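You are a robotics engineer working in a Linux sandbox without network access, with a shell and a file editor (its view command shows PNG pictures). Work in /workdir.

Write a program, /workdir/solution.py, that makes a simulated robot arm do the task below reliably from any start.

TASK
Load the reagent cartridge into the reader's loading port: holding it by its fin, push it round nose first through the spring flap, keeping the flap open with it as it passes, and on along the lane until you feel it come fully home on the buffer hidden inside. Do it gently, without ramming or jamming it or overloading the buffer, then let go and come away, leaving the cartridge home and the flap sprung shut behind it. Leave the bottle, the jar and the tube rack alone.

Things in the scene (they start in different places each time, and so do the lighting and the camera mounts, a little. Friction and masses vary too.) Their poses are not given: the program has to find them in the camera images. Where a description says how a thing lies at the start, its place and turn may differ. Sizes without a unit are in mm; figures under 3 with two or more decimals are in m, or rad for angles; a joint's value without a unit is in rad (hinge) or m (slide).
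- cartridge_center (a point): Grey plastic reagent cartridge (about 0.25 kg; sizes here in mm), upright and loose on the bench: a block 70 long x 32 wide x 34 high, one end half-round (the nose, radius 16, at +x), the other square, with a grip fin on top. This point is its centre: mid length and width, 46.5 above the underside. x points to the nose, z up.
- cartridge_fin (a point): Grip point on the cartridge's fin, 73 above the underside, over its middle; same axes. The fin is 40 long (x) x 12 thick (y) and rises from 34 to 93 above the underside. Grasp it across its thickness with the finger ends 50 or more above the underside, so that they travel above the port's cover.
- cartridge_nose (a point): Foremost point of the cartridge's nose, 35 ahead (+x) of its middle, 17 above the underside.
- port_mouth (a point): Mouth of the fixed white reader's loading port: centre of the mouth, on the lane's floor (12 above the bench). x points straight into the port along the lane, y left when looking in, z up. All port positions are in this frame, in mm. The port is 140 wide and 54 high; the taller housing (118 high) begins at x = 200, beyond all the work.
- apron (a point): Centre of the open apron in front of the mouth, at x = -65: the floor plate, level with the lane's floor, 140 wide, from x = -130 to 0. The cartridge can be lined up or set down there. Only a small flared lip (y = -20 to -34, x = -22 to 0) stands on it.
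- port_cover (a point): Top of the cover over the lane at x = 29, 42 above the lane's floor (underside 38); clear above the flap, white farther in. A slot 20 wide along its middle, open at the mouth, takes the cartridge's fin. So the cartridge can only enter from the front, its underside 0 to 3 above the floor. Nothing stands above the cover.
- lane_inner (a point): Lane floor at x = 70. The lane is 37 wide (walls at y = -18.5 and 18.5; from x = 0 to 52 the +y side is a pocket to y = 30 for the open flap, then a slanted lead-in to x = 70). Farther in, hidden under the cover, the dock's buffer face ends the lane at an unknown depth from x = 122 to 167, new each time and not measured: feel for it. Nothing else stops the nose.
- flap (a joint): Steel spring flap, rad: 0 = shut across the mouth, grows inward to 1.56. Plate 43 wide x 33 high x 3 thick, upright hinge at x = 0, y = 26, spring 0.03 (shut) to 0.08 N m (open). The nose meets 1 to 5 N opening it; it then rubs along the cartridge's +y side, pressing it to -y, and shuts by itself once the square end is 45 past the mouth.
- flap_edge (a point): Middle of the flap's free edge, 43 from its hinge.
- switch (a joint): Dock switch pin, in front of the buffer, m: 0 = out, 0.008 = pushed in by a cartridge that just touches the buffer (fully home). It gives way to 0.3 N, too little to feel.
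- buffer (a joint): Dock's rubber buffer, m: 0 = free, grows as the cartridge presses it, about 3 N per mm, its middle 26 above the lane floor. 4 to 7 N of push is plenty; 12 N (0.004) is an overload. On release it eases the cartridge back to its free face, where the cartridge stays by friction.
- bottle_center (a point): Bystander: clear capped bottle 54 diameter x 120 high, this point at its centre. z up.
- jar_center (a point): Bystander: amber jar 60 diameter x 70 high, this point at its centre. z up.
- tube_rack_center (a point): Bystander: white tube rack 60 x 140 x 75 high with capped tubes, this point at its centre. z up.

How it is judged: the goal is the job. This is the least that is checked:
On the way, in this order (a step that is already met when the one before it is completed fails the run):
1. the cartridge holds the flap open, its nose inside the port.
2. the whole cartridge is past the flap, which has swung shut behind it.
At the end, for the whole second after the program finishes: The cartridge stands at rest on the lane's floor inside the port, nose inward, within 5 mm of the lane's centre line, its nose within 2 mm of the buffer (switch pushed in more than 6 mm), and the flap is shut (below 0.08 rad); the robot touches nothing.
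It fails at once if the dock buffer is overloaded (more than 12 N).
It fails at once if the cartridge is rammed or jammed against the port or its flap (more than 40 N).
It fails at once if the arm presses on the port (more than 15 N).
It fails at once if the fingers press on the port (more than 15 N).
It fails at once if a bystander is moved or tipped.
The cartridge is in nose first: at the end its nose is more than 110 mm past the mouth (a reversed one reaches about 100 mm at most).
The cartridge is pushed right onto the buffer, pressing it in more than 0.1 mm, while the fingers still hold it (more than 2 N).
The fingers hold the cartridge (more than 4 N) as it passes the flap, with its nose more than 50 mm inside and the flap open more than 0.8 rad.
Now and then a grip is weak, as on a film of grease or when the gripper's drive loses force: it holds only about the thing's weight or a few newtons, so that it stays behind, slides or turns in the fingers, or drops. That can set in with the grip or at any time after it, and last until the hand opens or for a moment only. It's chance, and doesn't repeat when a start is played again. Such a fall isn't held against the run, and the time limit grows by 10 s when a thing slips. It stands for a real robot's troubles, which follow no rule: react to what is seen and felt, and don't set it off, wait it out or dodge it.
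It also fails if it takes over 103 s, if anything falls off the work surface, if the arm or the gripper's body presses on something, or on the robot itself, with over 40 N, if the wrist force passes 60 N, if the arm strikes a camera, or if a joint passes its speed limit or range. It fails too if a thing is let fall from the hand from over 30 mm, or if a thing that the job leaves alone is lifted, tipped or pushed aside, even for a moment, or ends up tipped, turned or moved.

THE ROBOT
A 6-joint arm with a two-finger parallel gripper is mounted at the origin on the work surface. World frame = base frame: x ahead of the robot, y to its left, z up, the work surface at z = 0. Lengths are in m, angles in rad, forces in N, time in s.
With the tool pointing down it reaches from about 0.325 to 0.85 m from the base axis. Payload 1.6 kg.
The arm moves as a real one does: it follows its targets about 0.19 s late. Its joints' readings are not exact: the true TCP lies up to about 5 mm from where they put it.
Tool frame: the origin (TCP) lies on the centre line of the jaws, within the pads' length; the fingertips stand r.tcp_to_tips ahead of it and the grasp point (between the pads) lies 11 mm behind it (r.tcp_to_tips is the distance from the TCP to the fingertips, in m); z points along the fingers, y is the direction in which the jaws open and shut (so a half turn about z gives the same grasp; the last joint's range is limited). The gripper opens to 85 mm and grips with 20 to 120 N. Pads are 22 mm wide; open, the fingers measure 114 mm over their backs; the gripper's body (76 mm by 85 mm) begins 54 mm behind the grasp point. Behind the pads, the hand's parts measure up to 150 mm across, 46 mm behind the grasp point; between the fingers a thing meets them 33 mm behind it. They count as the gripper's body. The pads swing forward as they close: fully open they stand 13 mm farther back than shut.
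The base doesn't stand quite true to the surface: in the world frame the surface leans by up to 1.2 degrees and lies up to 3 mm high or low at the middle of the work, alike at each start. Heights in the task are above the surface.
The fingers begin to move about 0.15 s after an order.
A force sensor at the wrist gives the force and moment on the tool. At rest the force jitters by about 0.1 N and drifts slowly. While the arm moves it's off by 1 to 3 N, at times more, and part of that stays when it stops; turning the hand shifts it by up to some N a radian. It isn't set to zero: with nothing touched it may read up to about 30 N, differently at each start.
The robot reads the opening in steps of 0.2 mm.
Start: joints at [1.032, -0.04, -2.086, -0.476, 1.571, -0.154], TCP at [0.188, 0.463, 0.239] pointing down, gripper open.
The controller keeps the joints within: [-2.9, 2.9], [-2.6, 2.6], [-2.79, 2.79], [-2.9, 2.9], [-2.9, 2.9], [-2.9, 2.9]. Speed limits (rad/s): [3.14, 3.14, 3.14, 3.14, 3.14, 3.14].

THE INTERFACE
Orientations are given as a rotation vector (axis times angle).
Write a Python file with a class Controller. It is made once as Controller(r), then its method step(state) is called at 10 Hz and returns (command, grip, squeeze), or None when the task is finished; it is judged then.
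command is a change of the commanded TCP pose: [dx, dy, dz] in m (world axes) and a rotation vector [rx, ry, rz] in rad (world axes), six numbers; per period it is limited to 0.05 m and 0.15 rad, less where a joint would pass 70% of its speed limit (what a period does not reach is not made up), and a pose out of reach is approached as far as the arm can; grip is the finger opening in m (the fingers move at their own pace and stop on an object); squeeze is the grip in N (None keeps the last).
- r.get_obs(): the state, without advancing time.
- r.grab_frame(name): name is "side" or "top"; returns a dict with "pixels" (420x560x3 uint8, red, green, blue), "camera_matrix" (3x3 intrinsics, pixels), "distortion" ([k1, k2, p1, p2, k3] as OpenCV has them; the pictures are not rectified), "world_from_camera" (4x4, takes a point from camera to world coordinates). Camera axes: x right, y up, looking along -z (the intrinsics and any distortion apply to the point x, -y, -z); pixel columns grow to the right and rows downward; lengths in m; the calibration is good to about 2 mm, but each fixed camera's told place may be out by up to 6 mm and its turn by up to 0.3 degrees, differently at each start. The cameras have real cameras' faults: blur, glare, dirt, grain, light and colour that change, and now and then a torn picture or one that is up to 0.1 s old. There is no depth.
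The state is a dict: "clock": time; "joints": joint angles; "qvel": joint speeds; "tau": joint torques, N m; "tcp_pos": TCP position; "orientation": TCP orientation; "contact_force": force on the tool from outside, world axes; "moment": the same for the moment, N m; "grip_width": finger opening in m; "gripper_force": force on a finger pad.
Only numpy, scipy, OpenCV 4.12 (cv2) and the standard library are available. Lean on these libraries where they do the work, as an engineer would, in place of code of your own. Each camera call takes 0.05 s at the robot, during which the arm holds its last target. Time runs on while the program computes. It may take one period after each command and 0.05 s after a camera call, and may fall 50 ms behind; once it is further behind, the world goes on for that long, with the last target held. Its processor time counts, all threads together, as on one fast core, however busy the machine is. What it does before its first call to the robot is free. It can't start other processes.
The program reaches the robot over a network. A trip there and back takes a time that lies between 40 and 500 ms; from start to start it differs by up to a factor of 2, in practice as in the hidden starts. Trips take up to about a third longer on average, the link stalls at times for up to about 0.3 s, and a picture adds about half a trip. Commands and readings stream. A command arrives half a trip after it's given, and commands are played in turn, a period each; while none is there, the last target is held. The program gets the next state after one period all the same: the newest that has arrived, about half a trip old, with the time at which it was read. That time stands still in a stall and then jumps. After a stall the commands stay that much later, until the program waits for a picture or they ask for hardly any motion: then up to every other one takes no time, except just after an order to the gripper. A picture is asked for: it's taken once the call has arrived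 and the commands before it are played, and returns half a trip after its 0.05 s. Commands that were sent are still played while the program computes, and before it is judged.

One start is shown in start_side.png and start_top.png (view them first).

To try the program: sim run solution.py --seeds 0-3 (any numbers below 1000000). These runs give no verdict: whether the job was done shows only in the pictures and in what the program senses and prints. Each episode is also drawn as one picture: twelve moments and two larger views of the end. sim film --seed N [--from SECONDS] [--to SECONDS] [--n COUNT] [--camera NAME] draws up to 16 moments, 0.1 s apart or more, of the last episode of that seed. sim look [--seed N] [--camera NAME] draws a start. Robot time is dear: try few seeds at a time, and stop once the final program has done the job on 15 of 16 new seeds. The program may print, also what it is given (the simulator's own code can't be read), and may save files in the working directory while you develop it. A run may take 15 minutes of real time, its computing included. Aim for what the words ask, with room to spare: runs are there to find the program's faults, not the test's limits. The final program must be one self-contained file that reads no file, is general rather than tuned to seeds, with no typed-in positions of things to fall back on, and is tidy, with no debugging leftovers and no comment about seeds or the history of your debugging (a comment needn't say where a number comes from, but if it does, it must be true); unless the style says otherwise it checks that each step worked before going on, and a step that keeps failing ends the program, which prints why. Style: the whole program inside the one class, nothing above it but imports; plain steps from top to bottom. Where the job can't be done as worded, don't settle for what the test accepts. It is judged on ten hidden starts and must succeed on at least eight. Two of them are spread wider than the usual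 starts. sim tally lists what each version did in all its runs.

View /workdir/start_side.png

View /workdir/start_top.png

```bash
cd /workdir; ls -la; sim --help; sim run --help; sim look --help; sim film --help; nproc; python3 -c "import cv2,scipy;print(cv2.__version__,scipy.__version__)"
```

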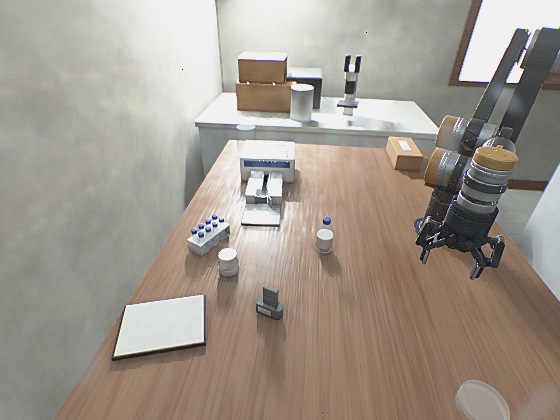

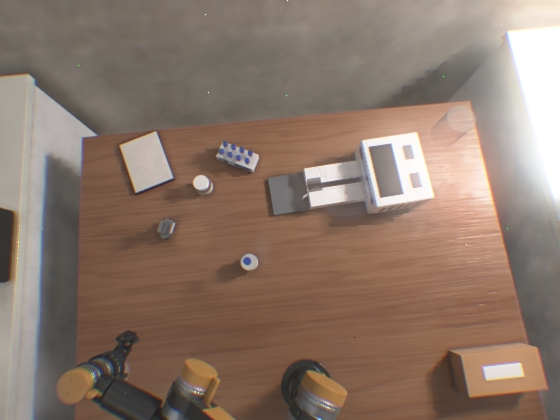

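```text
total 584
drwxr-xr-x  3 agent agent   4096 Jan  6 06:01 .
drwxr-xr-x 23 root  root    4096 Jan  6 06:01 ..
drwxr-xr-x  2 agent agent   4096 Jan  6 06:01 pics
-rw-r--r--  1 agent agent 361910 Jan  1  1970 start_side.png
-rw-r--r--  1 agent agent 217586 Jan  1  1970 start_top.png
usage: sim [-h] {run,look,film,tally} ...

positional arguments:
  {run,look,film,tally}

options:
  -h, --help            show this help message and exit
usage: sim run [-h] [--seeds SEEDS] [--film] program

positional arguments:
  program

options:
  -h, --help     show this help message and exit
  --seeds SEEDS
  --film
usage: sim look [-h] [--seed SEED] [--camera CAMERA]

options:
  -h, --help       show this help message and exit
  --seed SEED
  --camera CAMERA
usage: sim film [-h] [--seed SEED] [--from START] [--to STOP] [--n N]
                [--camera CAMERA]

options:
  -h, --help       show this help message and exit
  --seed SEED
  --from START
  --to STOP
  --n N
  --camera CAMERA
4
4.12.0 1.16.1
```

```bash
cd /workdir; mkdir -p data; cat > probe.py <<'E'
import numpy as np, pickle, time, os
class Controller:
    def __init__(s,r):
        s.r=r; s.n=0
        print(r.tcp_to_tips, [a for a in dir(r) if not a.startswith('_')])
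        o=r.get_obs(); print(o)
        fr={'side':[],'top':[]}
        for i in range(4):
            for c in fr:
                fr[c].append(r.grab_frame(c)); print(r.get_obs()['clock'],end=' ')
        k=len(os.listdir('data'))
        pickle.dump(fr,open('data/f%02d_%d.pkl'%(k,int(fr['top'][0]['pixels'].sum())),'wb'))
        np.set_printoptions(precision=4,suppress=True)
        for c in fr: print({k:v for k,v in fr[c][0].items() if k!='pixels'})
    def step(s,st):
        return None
E
sim run probe.py --seeds 0-1; ls data pics
```

```text
seed 0: ran (8.02 s)
  peaks (forces smoothed over 0.04 s; joint_speed as a share of its limit): {'wrist_N': 0.01, 'joint_speed': 0.0}
  printed:
    0.008 ['Unreachable', 'get_obs', 'grab_frame', 'tcp_to_tips']
    {'clock': 0.0, 'joints': array([ 1.03230161, -0.03799658, -2.08632754, -0.47338592,  1.56930806,
           -0.15384618]), 'qvel': array([ 1.15601367e-03, -4.98686727e-04, -1.17256785e-03, -5.43826088e-04,
           -1.36563081e-03, -4.83885482e-05]), 'tau': array([ 2.50229268e-02, -1.50567402e+01,  1.97993834e+01, -4.30451548e+00,
            4.26954370e-03,  1.75561285e-03]), 'tcp_pos': array([0.18763874, 0.46284189, 0.23793027]), 'orientation': array([ 2.6025063 ,  1.75413876, -0.00489926]), 'contact_force': array([ 2.39990597,  4.61389694, -7.72835862]), 'moment': array([ 0.1109557 , -0.14152382, -0.0492499 ]), 'gripper_force': 0.0, 'grip_width': 0.085428}
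    0.6 1.4 2.225 3.1 3.9083 4.775 5.6333 6.475 {'camera_matrix': array([[320.4075,   0.    , 281.2413],
           [  0.    , 320.4513, 205.6675],
           [  0.    ,   0.    ,   1.    ]]), 'distortion': array([-0.033 ,  0.0374,  0.0003, -0.0001, -0.013 ]), 'world_from_camera': array([[-0.9948,  0.0692, -0.0752,  0.4861],
           [-0.1005, -0.5292,  0.8425,  0.9928],
           [ 0.0185,  0.8456,  0.5334,  0.6836],
           [ 0.    ,  0.    ,  0.    ,  1.    ]])}
    {'camera_matrix': array([[342.8338,   0.    , 279.4825],
           [  0.    , 342.3788, 208.345 ],
           [  0.    ,   0.    ,   1.    ]]), 'distortion': array([-0.0513,  0.063 , -0.0003,  0.0013, -0.0217]), 'world_from_camera': array([[-0.0243,  0.9746, -0.2227,  0.3162],
           [-0.9997, -0.0222,  0.0119,  0.0394],
           [ 0.0067,  0.2229,  0.9748,  1.1892],
           [ 0.    ,  0.    ,  0.    ,  1.    ]])}
seed 1: ran (6.03 s, 0.14 s of it while the program computed)
  peaks (forces smoothed over 0.04 s; joint_speed as a share of its limit): {'wrist_N': 0.01, 'joint_speed': 0.0}
  printed:
    0.008 ['Unreachable', 'get_obs', 'grab_frame', 'tcp_to_tips']
    {'clock': 0.0, 'joints': array([ 1.03232318, -0.03797682, -2.08635762, -0.47340738,  1.56931416,
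           -0.15378914]), 'qvel': array([-0.00028934,  0.00052019, -0.0008643 ,  0.00023907,  0.00265634,
            0.00177532]), 'tau': array([ 2.59899035e-02, -1.50625875e+01,  1.98015904e+01, -4.30385326e+00,
            9.19704167e-03,  4.12444126e-03]), 'tcp_pos': array([0.1876242 , 0.46284084, 0.23790959]), 'orientation': array([ 2.60253182,  1.75408884, -0.00494342]), 'contact_force': array([ 0.68743864, -4.39765163, -1.99283721]), 'moment': array([-0.04101027,  0.02200027, -0.05151327]), 'gripper_force': 0.0, 'grip_width': 0.085428}
    0.375 0.9583 1.525 2.1083 2.675 3.2417 3.8167 4.4083 {'camera_matrix': array([[320.4075,   0.    , 281.2413],
           [  0.    , 320.4513, 205.6675],
           [  0.    ,   0.    ,   1.    ]]), 'distortion': array([-0.033 ,  0.0374,  0.0003, -0.0001, -0.013 ]), 'world_from_camera': array([[-0.9971,  0.0252, -0.0713,  0.4857],
           [-0.0736, -0.54  ,  0.8384,  1.0072],
           [-0.0174,  0.8413,  0.5403,  0.6979],
           [ 0.    ,  0.    ,  0.    ,  1.    ]])}
    {'camera_matrix': array([[342.8338,   0.    , 279.4825],
           [  0.    , 342.3788, 208.345 ],
           [  0.    ,   0.    ,   1.    ]]), 'distortion': array([-0.0513,  0.063 , -0.0003,  0.0013, -0.0217]), 'world_from_camera': array([[-0.0387,  0.9724, -0.2302,  0.2987],
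           [-0.9993, -0.0379,  0.008 ,  0.0502],
           [-0.0009,  0.2303,  0.9731,  1.2102],
           [ 0.    ,  0.    ,  0.    ,  1.    ]])}
2 run
data:
f00_124985430.pkl
f01_97192206.pkl

pics:
```

```bash
cd /workdir; for s in 2 3 4 5 6 7; do sim look --seed $s; done; sim look --seed 2 --camera top; ls -la . pics; sim tally
```

```text
picture: /workdir/pics/look_1.png
picture: /workdir/pics/look_2.png
picture: /workdir/pics/look_3.png
picture: /workdir/pics/look_4.png
picture: /workdir/pics/look_5.png
picture: /workdir/pics/look_6.png
picture: /workdir/pics/look_7.png
.:
total 592
drwxr-xr-x  4 agent agent   4096 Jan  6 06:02 .
drwxr-xr-x 23 root  root    4096 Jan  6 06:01 ..
drwxr-xr-x  2 agent agent   4096 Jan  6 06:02 data
drwxr-xr-x  2 agent agent   4096 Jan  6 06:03 pics
-rw-r--r--  1 agent agent    672 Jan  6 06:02 probe.py
-rw-r--r--  1 agent agent 361910 Jan  1  1970 start_side.png
-rw-r--r--  1 agent agent 217586 Jan  1  1970 start_top.png

pics:
total 2804
drwxr-xr-x 2 agent agent   4096 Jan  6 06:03 .
drwxr-xr-x 4 agent agent   4096 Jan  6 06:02 ..
-rw-r--r-- 1 agent agent 355635 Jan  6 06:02 look_1.png
-rw-r--r-- 1 agent agent 400351 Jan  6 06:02 look_2.png
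-rw-r--r-- 1 agent agent 520262 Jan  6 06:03 look_3.png
-rw-r--r-- 1 agent agent 443409 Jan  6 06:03 look_4.png
-rw-r--r-- 1 agent agent 372398 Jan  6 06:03 look_5.png
-rw-r--r-- 1 agent agent 380901 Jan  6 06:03 look_6.png
-rw-r--r-- 1 agent agent 380168 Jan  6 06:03 look_7.png
version 1, probe.py: 2 runs, on seeds 0-1; peak wrist force 0 N, highest fall 0 mm, largest shift of a thing to be left alone 0 mm
The program as it stands hasn't run.
```

```bash
cd /workdir; python3 -c "
import cv2,numpy as np
ims=[cv2.imread(f'pics/look_{i}.png') for i in range(1,8)]
print([i.shape for i in ims])
cv2.imwrite('v.png',np.vstack([np.hstack(ims[0:3]),np.hstack(ims[3:6])]))
"
```

View /workdir/v.png

View /workdir/pics/look_7.png

```text
[(420, 560, 3), (420, 560, 3), (420, 560, 3), (420, 560, 3), (420, 560, 3), (420, 560, 3), (420, 560, 3)]
```

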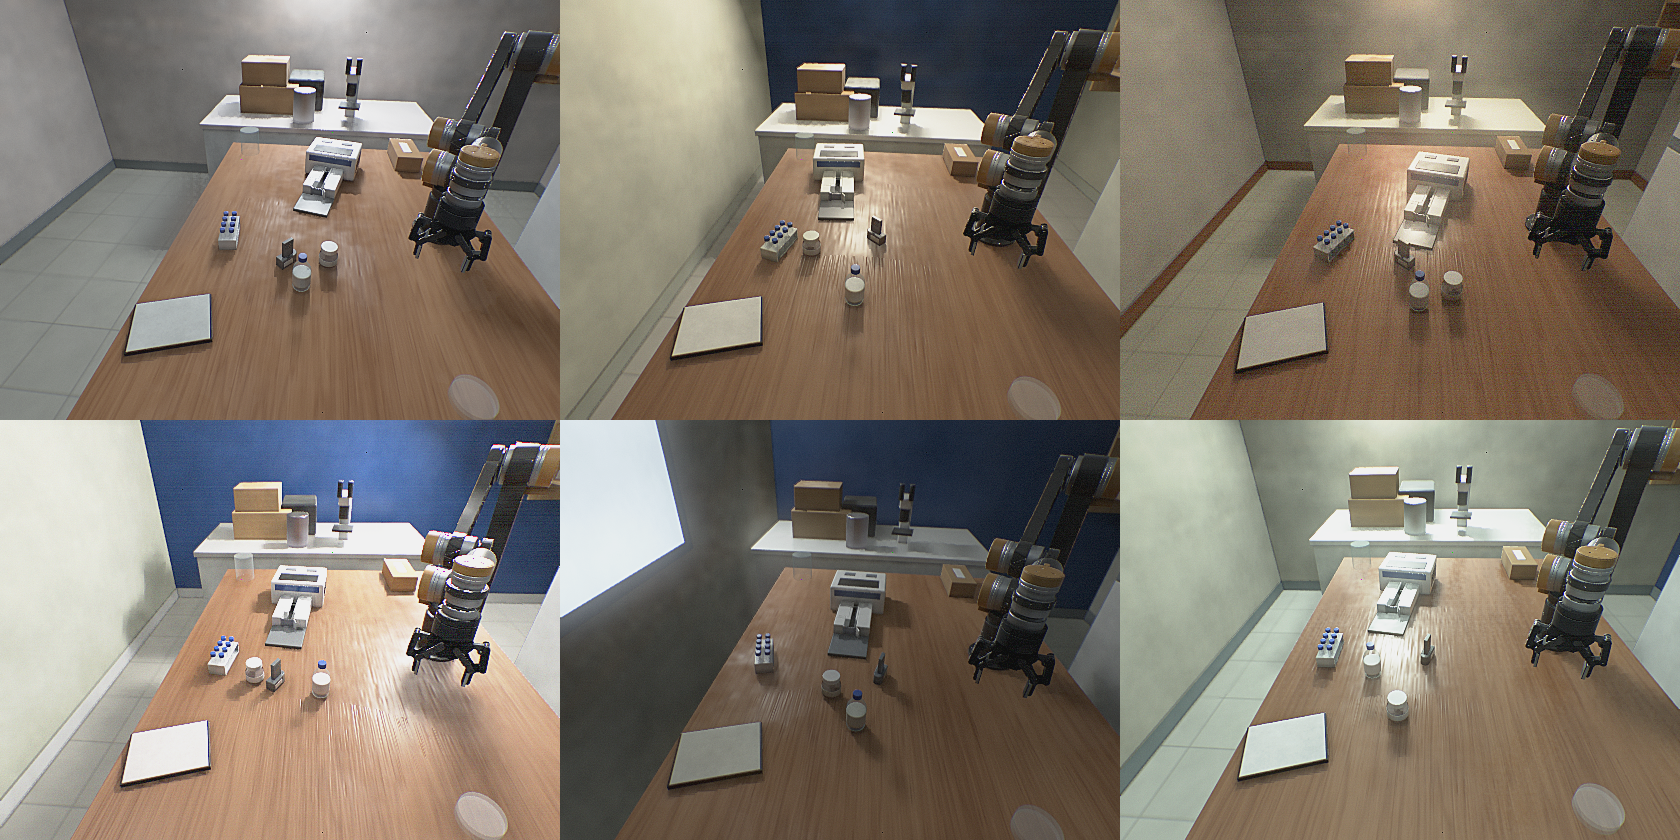

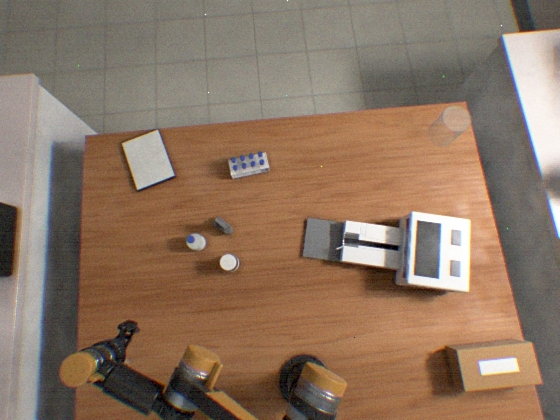

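```bash
cd /workdir; sed -i 's/range(4)/range(3)/; /print(r.tcp/d; s/; print(o)//; /for c in fr: print/d' probe.py; sim run probe.py --seeds 2-13 | grep -v peaks; ls data; cat > zoom.py <<'E'
import pickle,glob,cv2,numpy as np
fs=sorted(glob.glob('data/f*.pkl'))
fr=pickle.load(open(fs[0],'rb'))
a=np.mean([f['pixels'] for f in fr['top']],0).astype(np.uint8)[...,::-1]
b=np.mean([f['pixels'] for f in fr['side']],0).astype(np.uint8)[...,::-1]
cv2.imwrite('v.png',cv2.resize(a[110:300,140:460],None,fx=5,fy=5,interpolation=cv2.INTER_CUBIC))
cv2.imwrite('v2.png',cv2.resize(b[125:335,170:370],None,fx=6,fy=6,interpolation=cv2.INTER_CUBIC))
E
python3 zoom.py
```

View /workdir/v.png

View /workdir/v2.png

```text
seed 2: ran (5.76 s)
  printed:
    0.4833 1.2583 1.9917 2.775 3.5 4.2417 
seed 3: ran (4.93 s)
  printed:
    0.4083 1.025 1.625 2.225 2.8333 3.45 
seed 4: ran (5.92 s)
  printed:
    0.475 1.2333 2.0 2.7167 3.4917 4.3583 
seed 5: ran (4.43 s)
  printed:
    0.3667 0.8667 1.4167 1.9333 2.45 2.975 
seed 6: ran (4.58 s)
  printed:
    0.3583 0.8917 1.5333 2.075 2.5917 3.1167 
seed 7: ran (6.38 s)
  printed:
    0.5583 1.4333 2.2833 3.1167 3.975 4.8333 
seed 8: ran (6.07 s)
  printed:
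    0.575 1.3667 2.1333 2.925 3.75 4.5417 
seed 9: ran (5.06 s)
  printed:
    0.4583 1.0667 1.7 2.3333 2.9417 3.5667 
seed 10: ran (6.17 s, 0.05 s of it while the program computed)
  printed:
    0.5667 1.375 2.1917 2.9917 3.7833 4.5667 
seed 11: ran (5.84 s)
  printed:
    0.5167 1.2583 2.025 2.7333 3.5417 4.3083 
seed 12: ran (4.73 s)
  printed:
    0.3667 0.9667 1.525 2.1083 2.6833 3.2667 
seed 13: ran (6.28 s)
  printed:
    0.55 1.4 2.2083 3.0167 3.85 4.7333 
12 run
f00_124985430.pkl
f01_97192206.pkl
f02_119218161.pkl
f03_98734913.pkl
f04_85582516.pkl
f05_84595285.pkl
f06_87361184.pkl
f07_93815053.pkl
f08_76601637.pkl
f09_135944538.pkl
f10_101124007.pkl
f11_142648553.pkl
f12_108388863.pkl
f13_84497906.pkl
```

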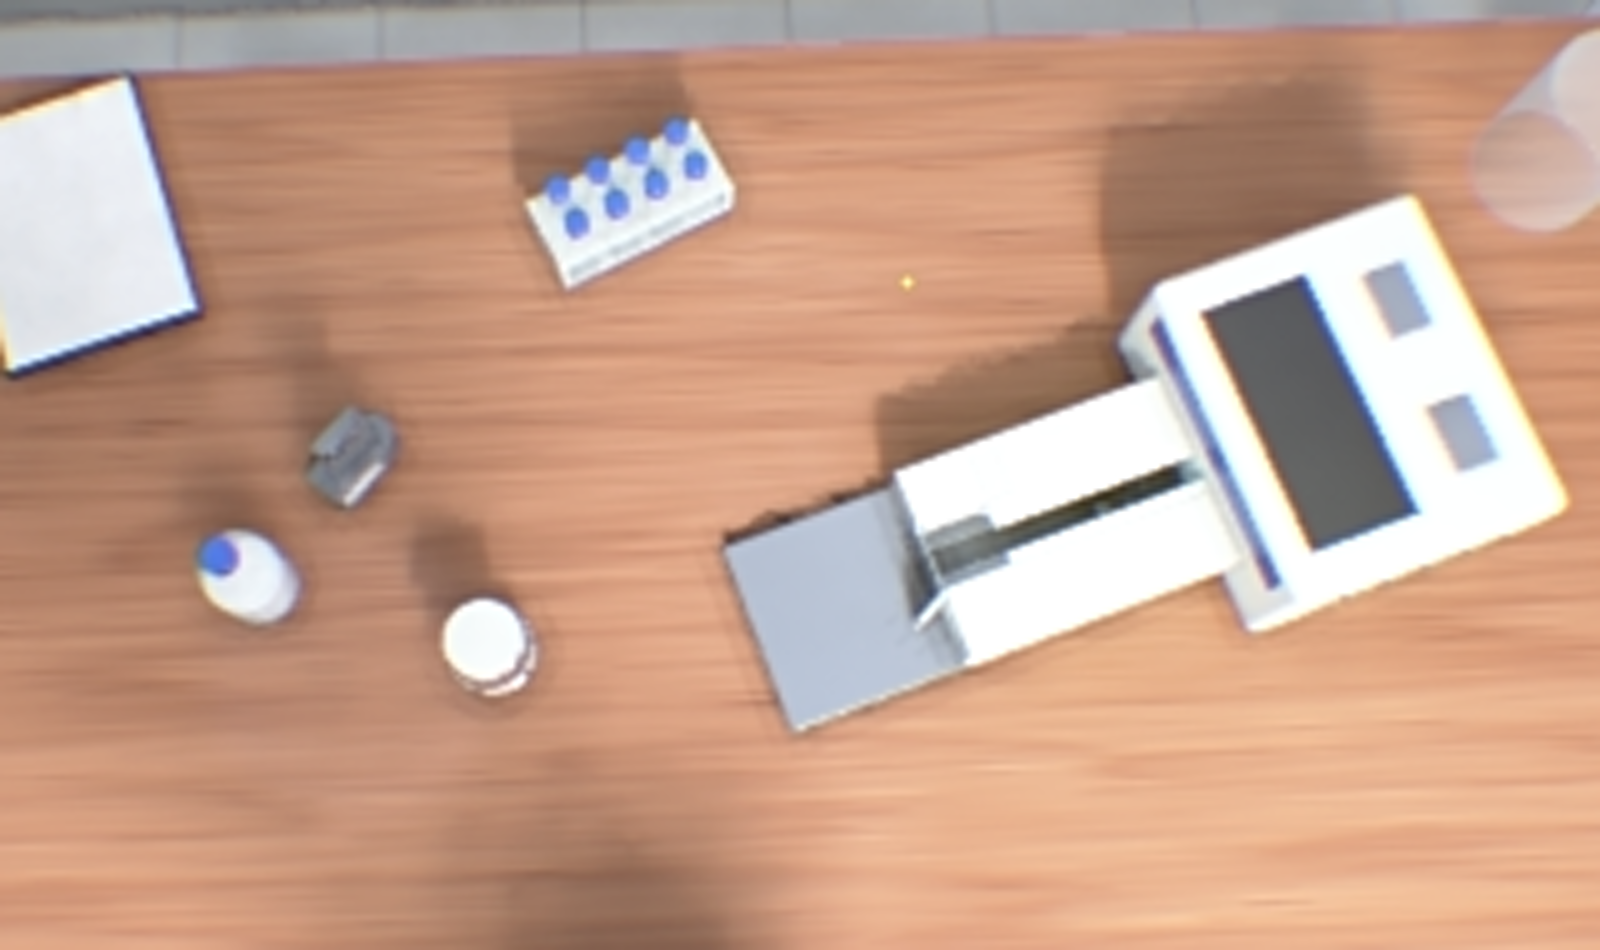

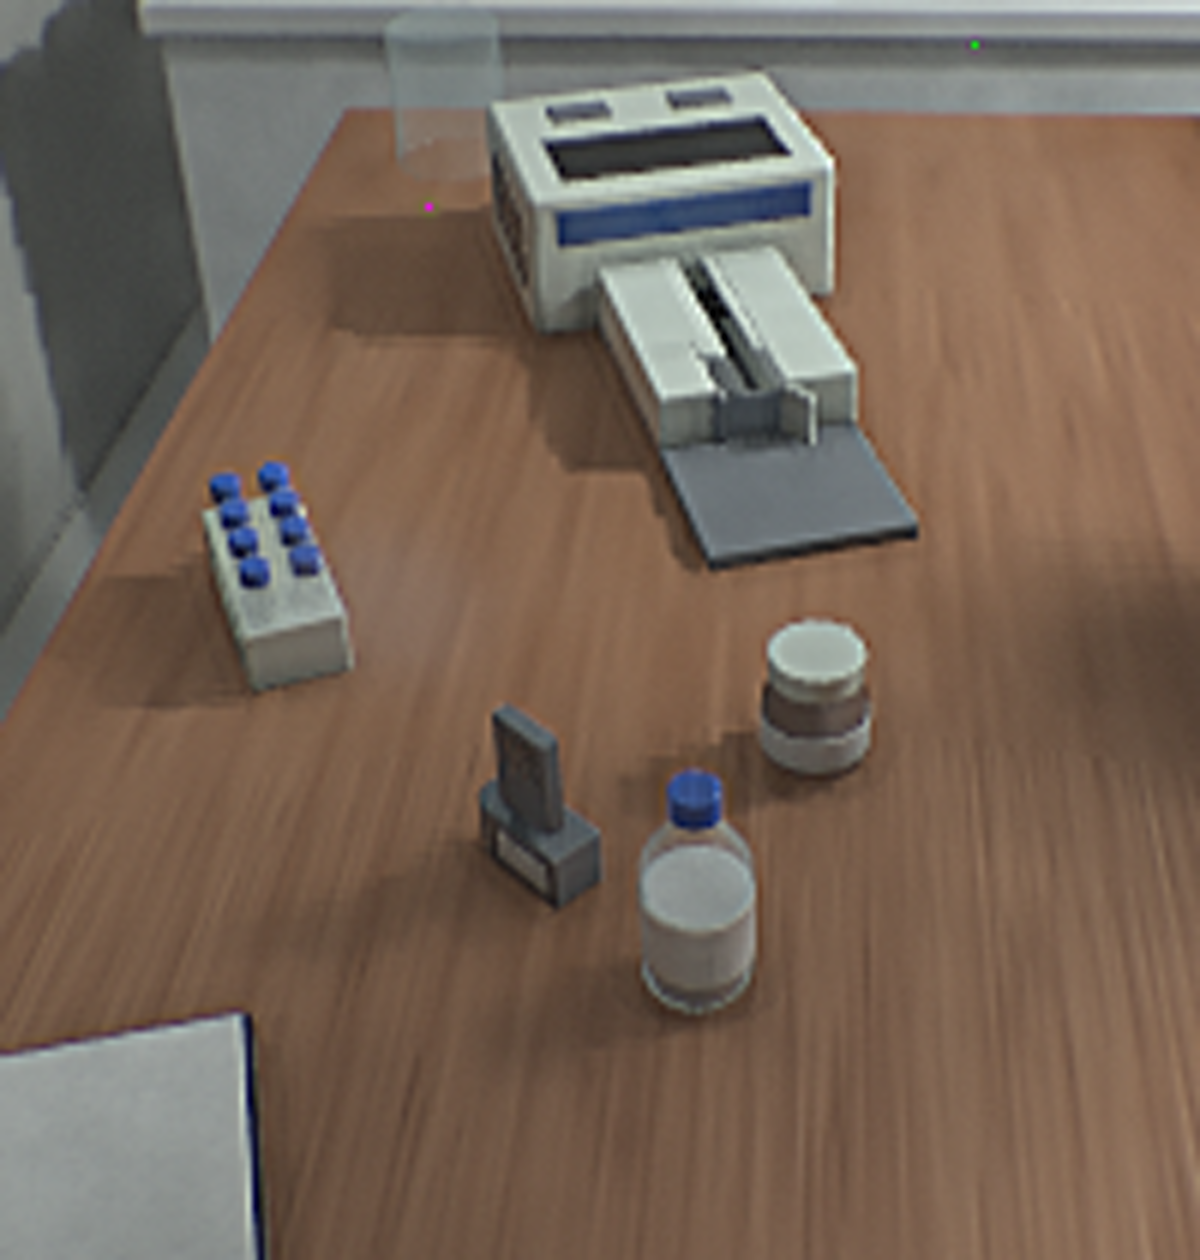

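```bash
cd /workdir; cat > zoom.py <<'E'
import pickle,glob,cv2,numpy as np
fs=sorted(glob.glob('data/f*.pkl'))
A=[];B=[]
for f in fs[:12]:
    fr=pickle.load(open(f,'rb'))
    a=np.median([f['pixels'] for f in fr['top']],0).astype(np.uint8)[...,::-1]
    b=np.median([f['pixels'] for f in fr['side']],0).astype(np.uint8)[...,::-1]
    A.append(cv2.resize(a[110:330,130:490],None,fx=1.7,fy=1.7,interpolation=cv2.INTER_CUBIC))
    B.append(cv2.resize(b[125:345,170:380],None,fx=2.3,fy=2.3,interpolation=cv2.INTER_CUBIC))
cv2.imwrite('v.png',np.vstack([np.hstack(A[i:i+3]) for i in range(0,12,3)]))
cv2.imwrite('v2.png',np.vstack([np.hstack(B[i:i+4]) for i in range(0,12,4)]))
E
python3 zoom.py
```

View /workdir/v.png

View /workdir/v2.png

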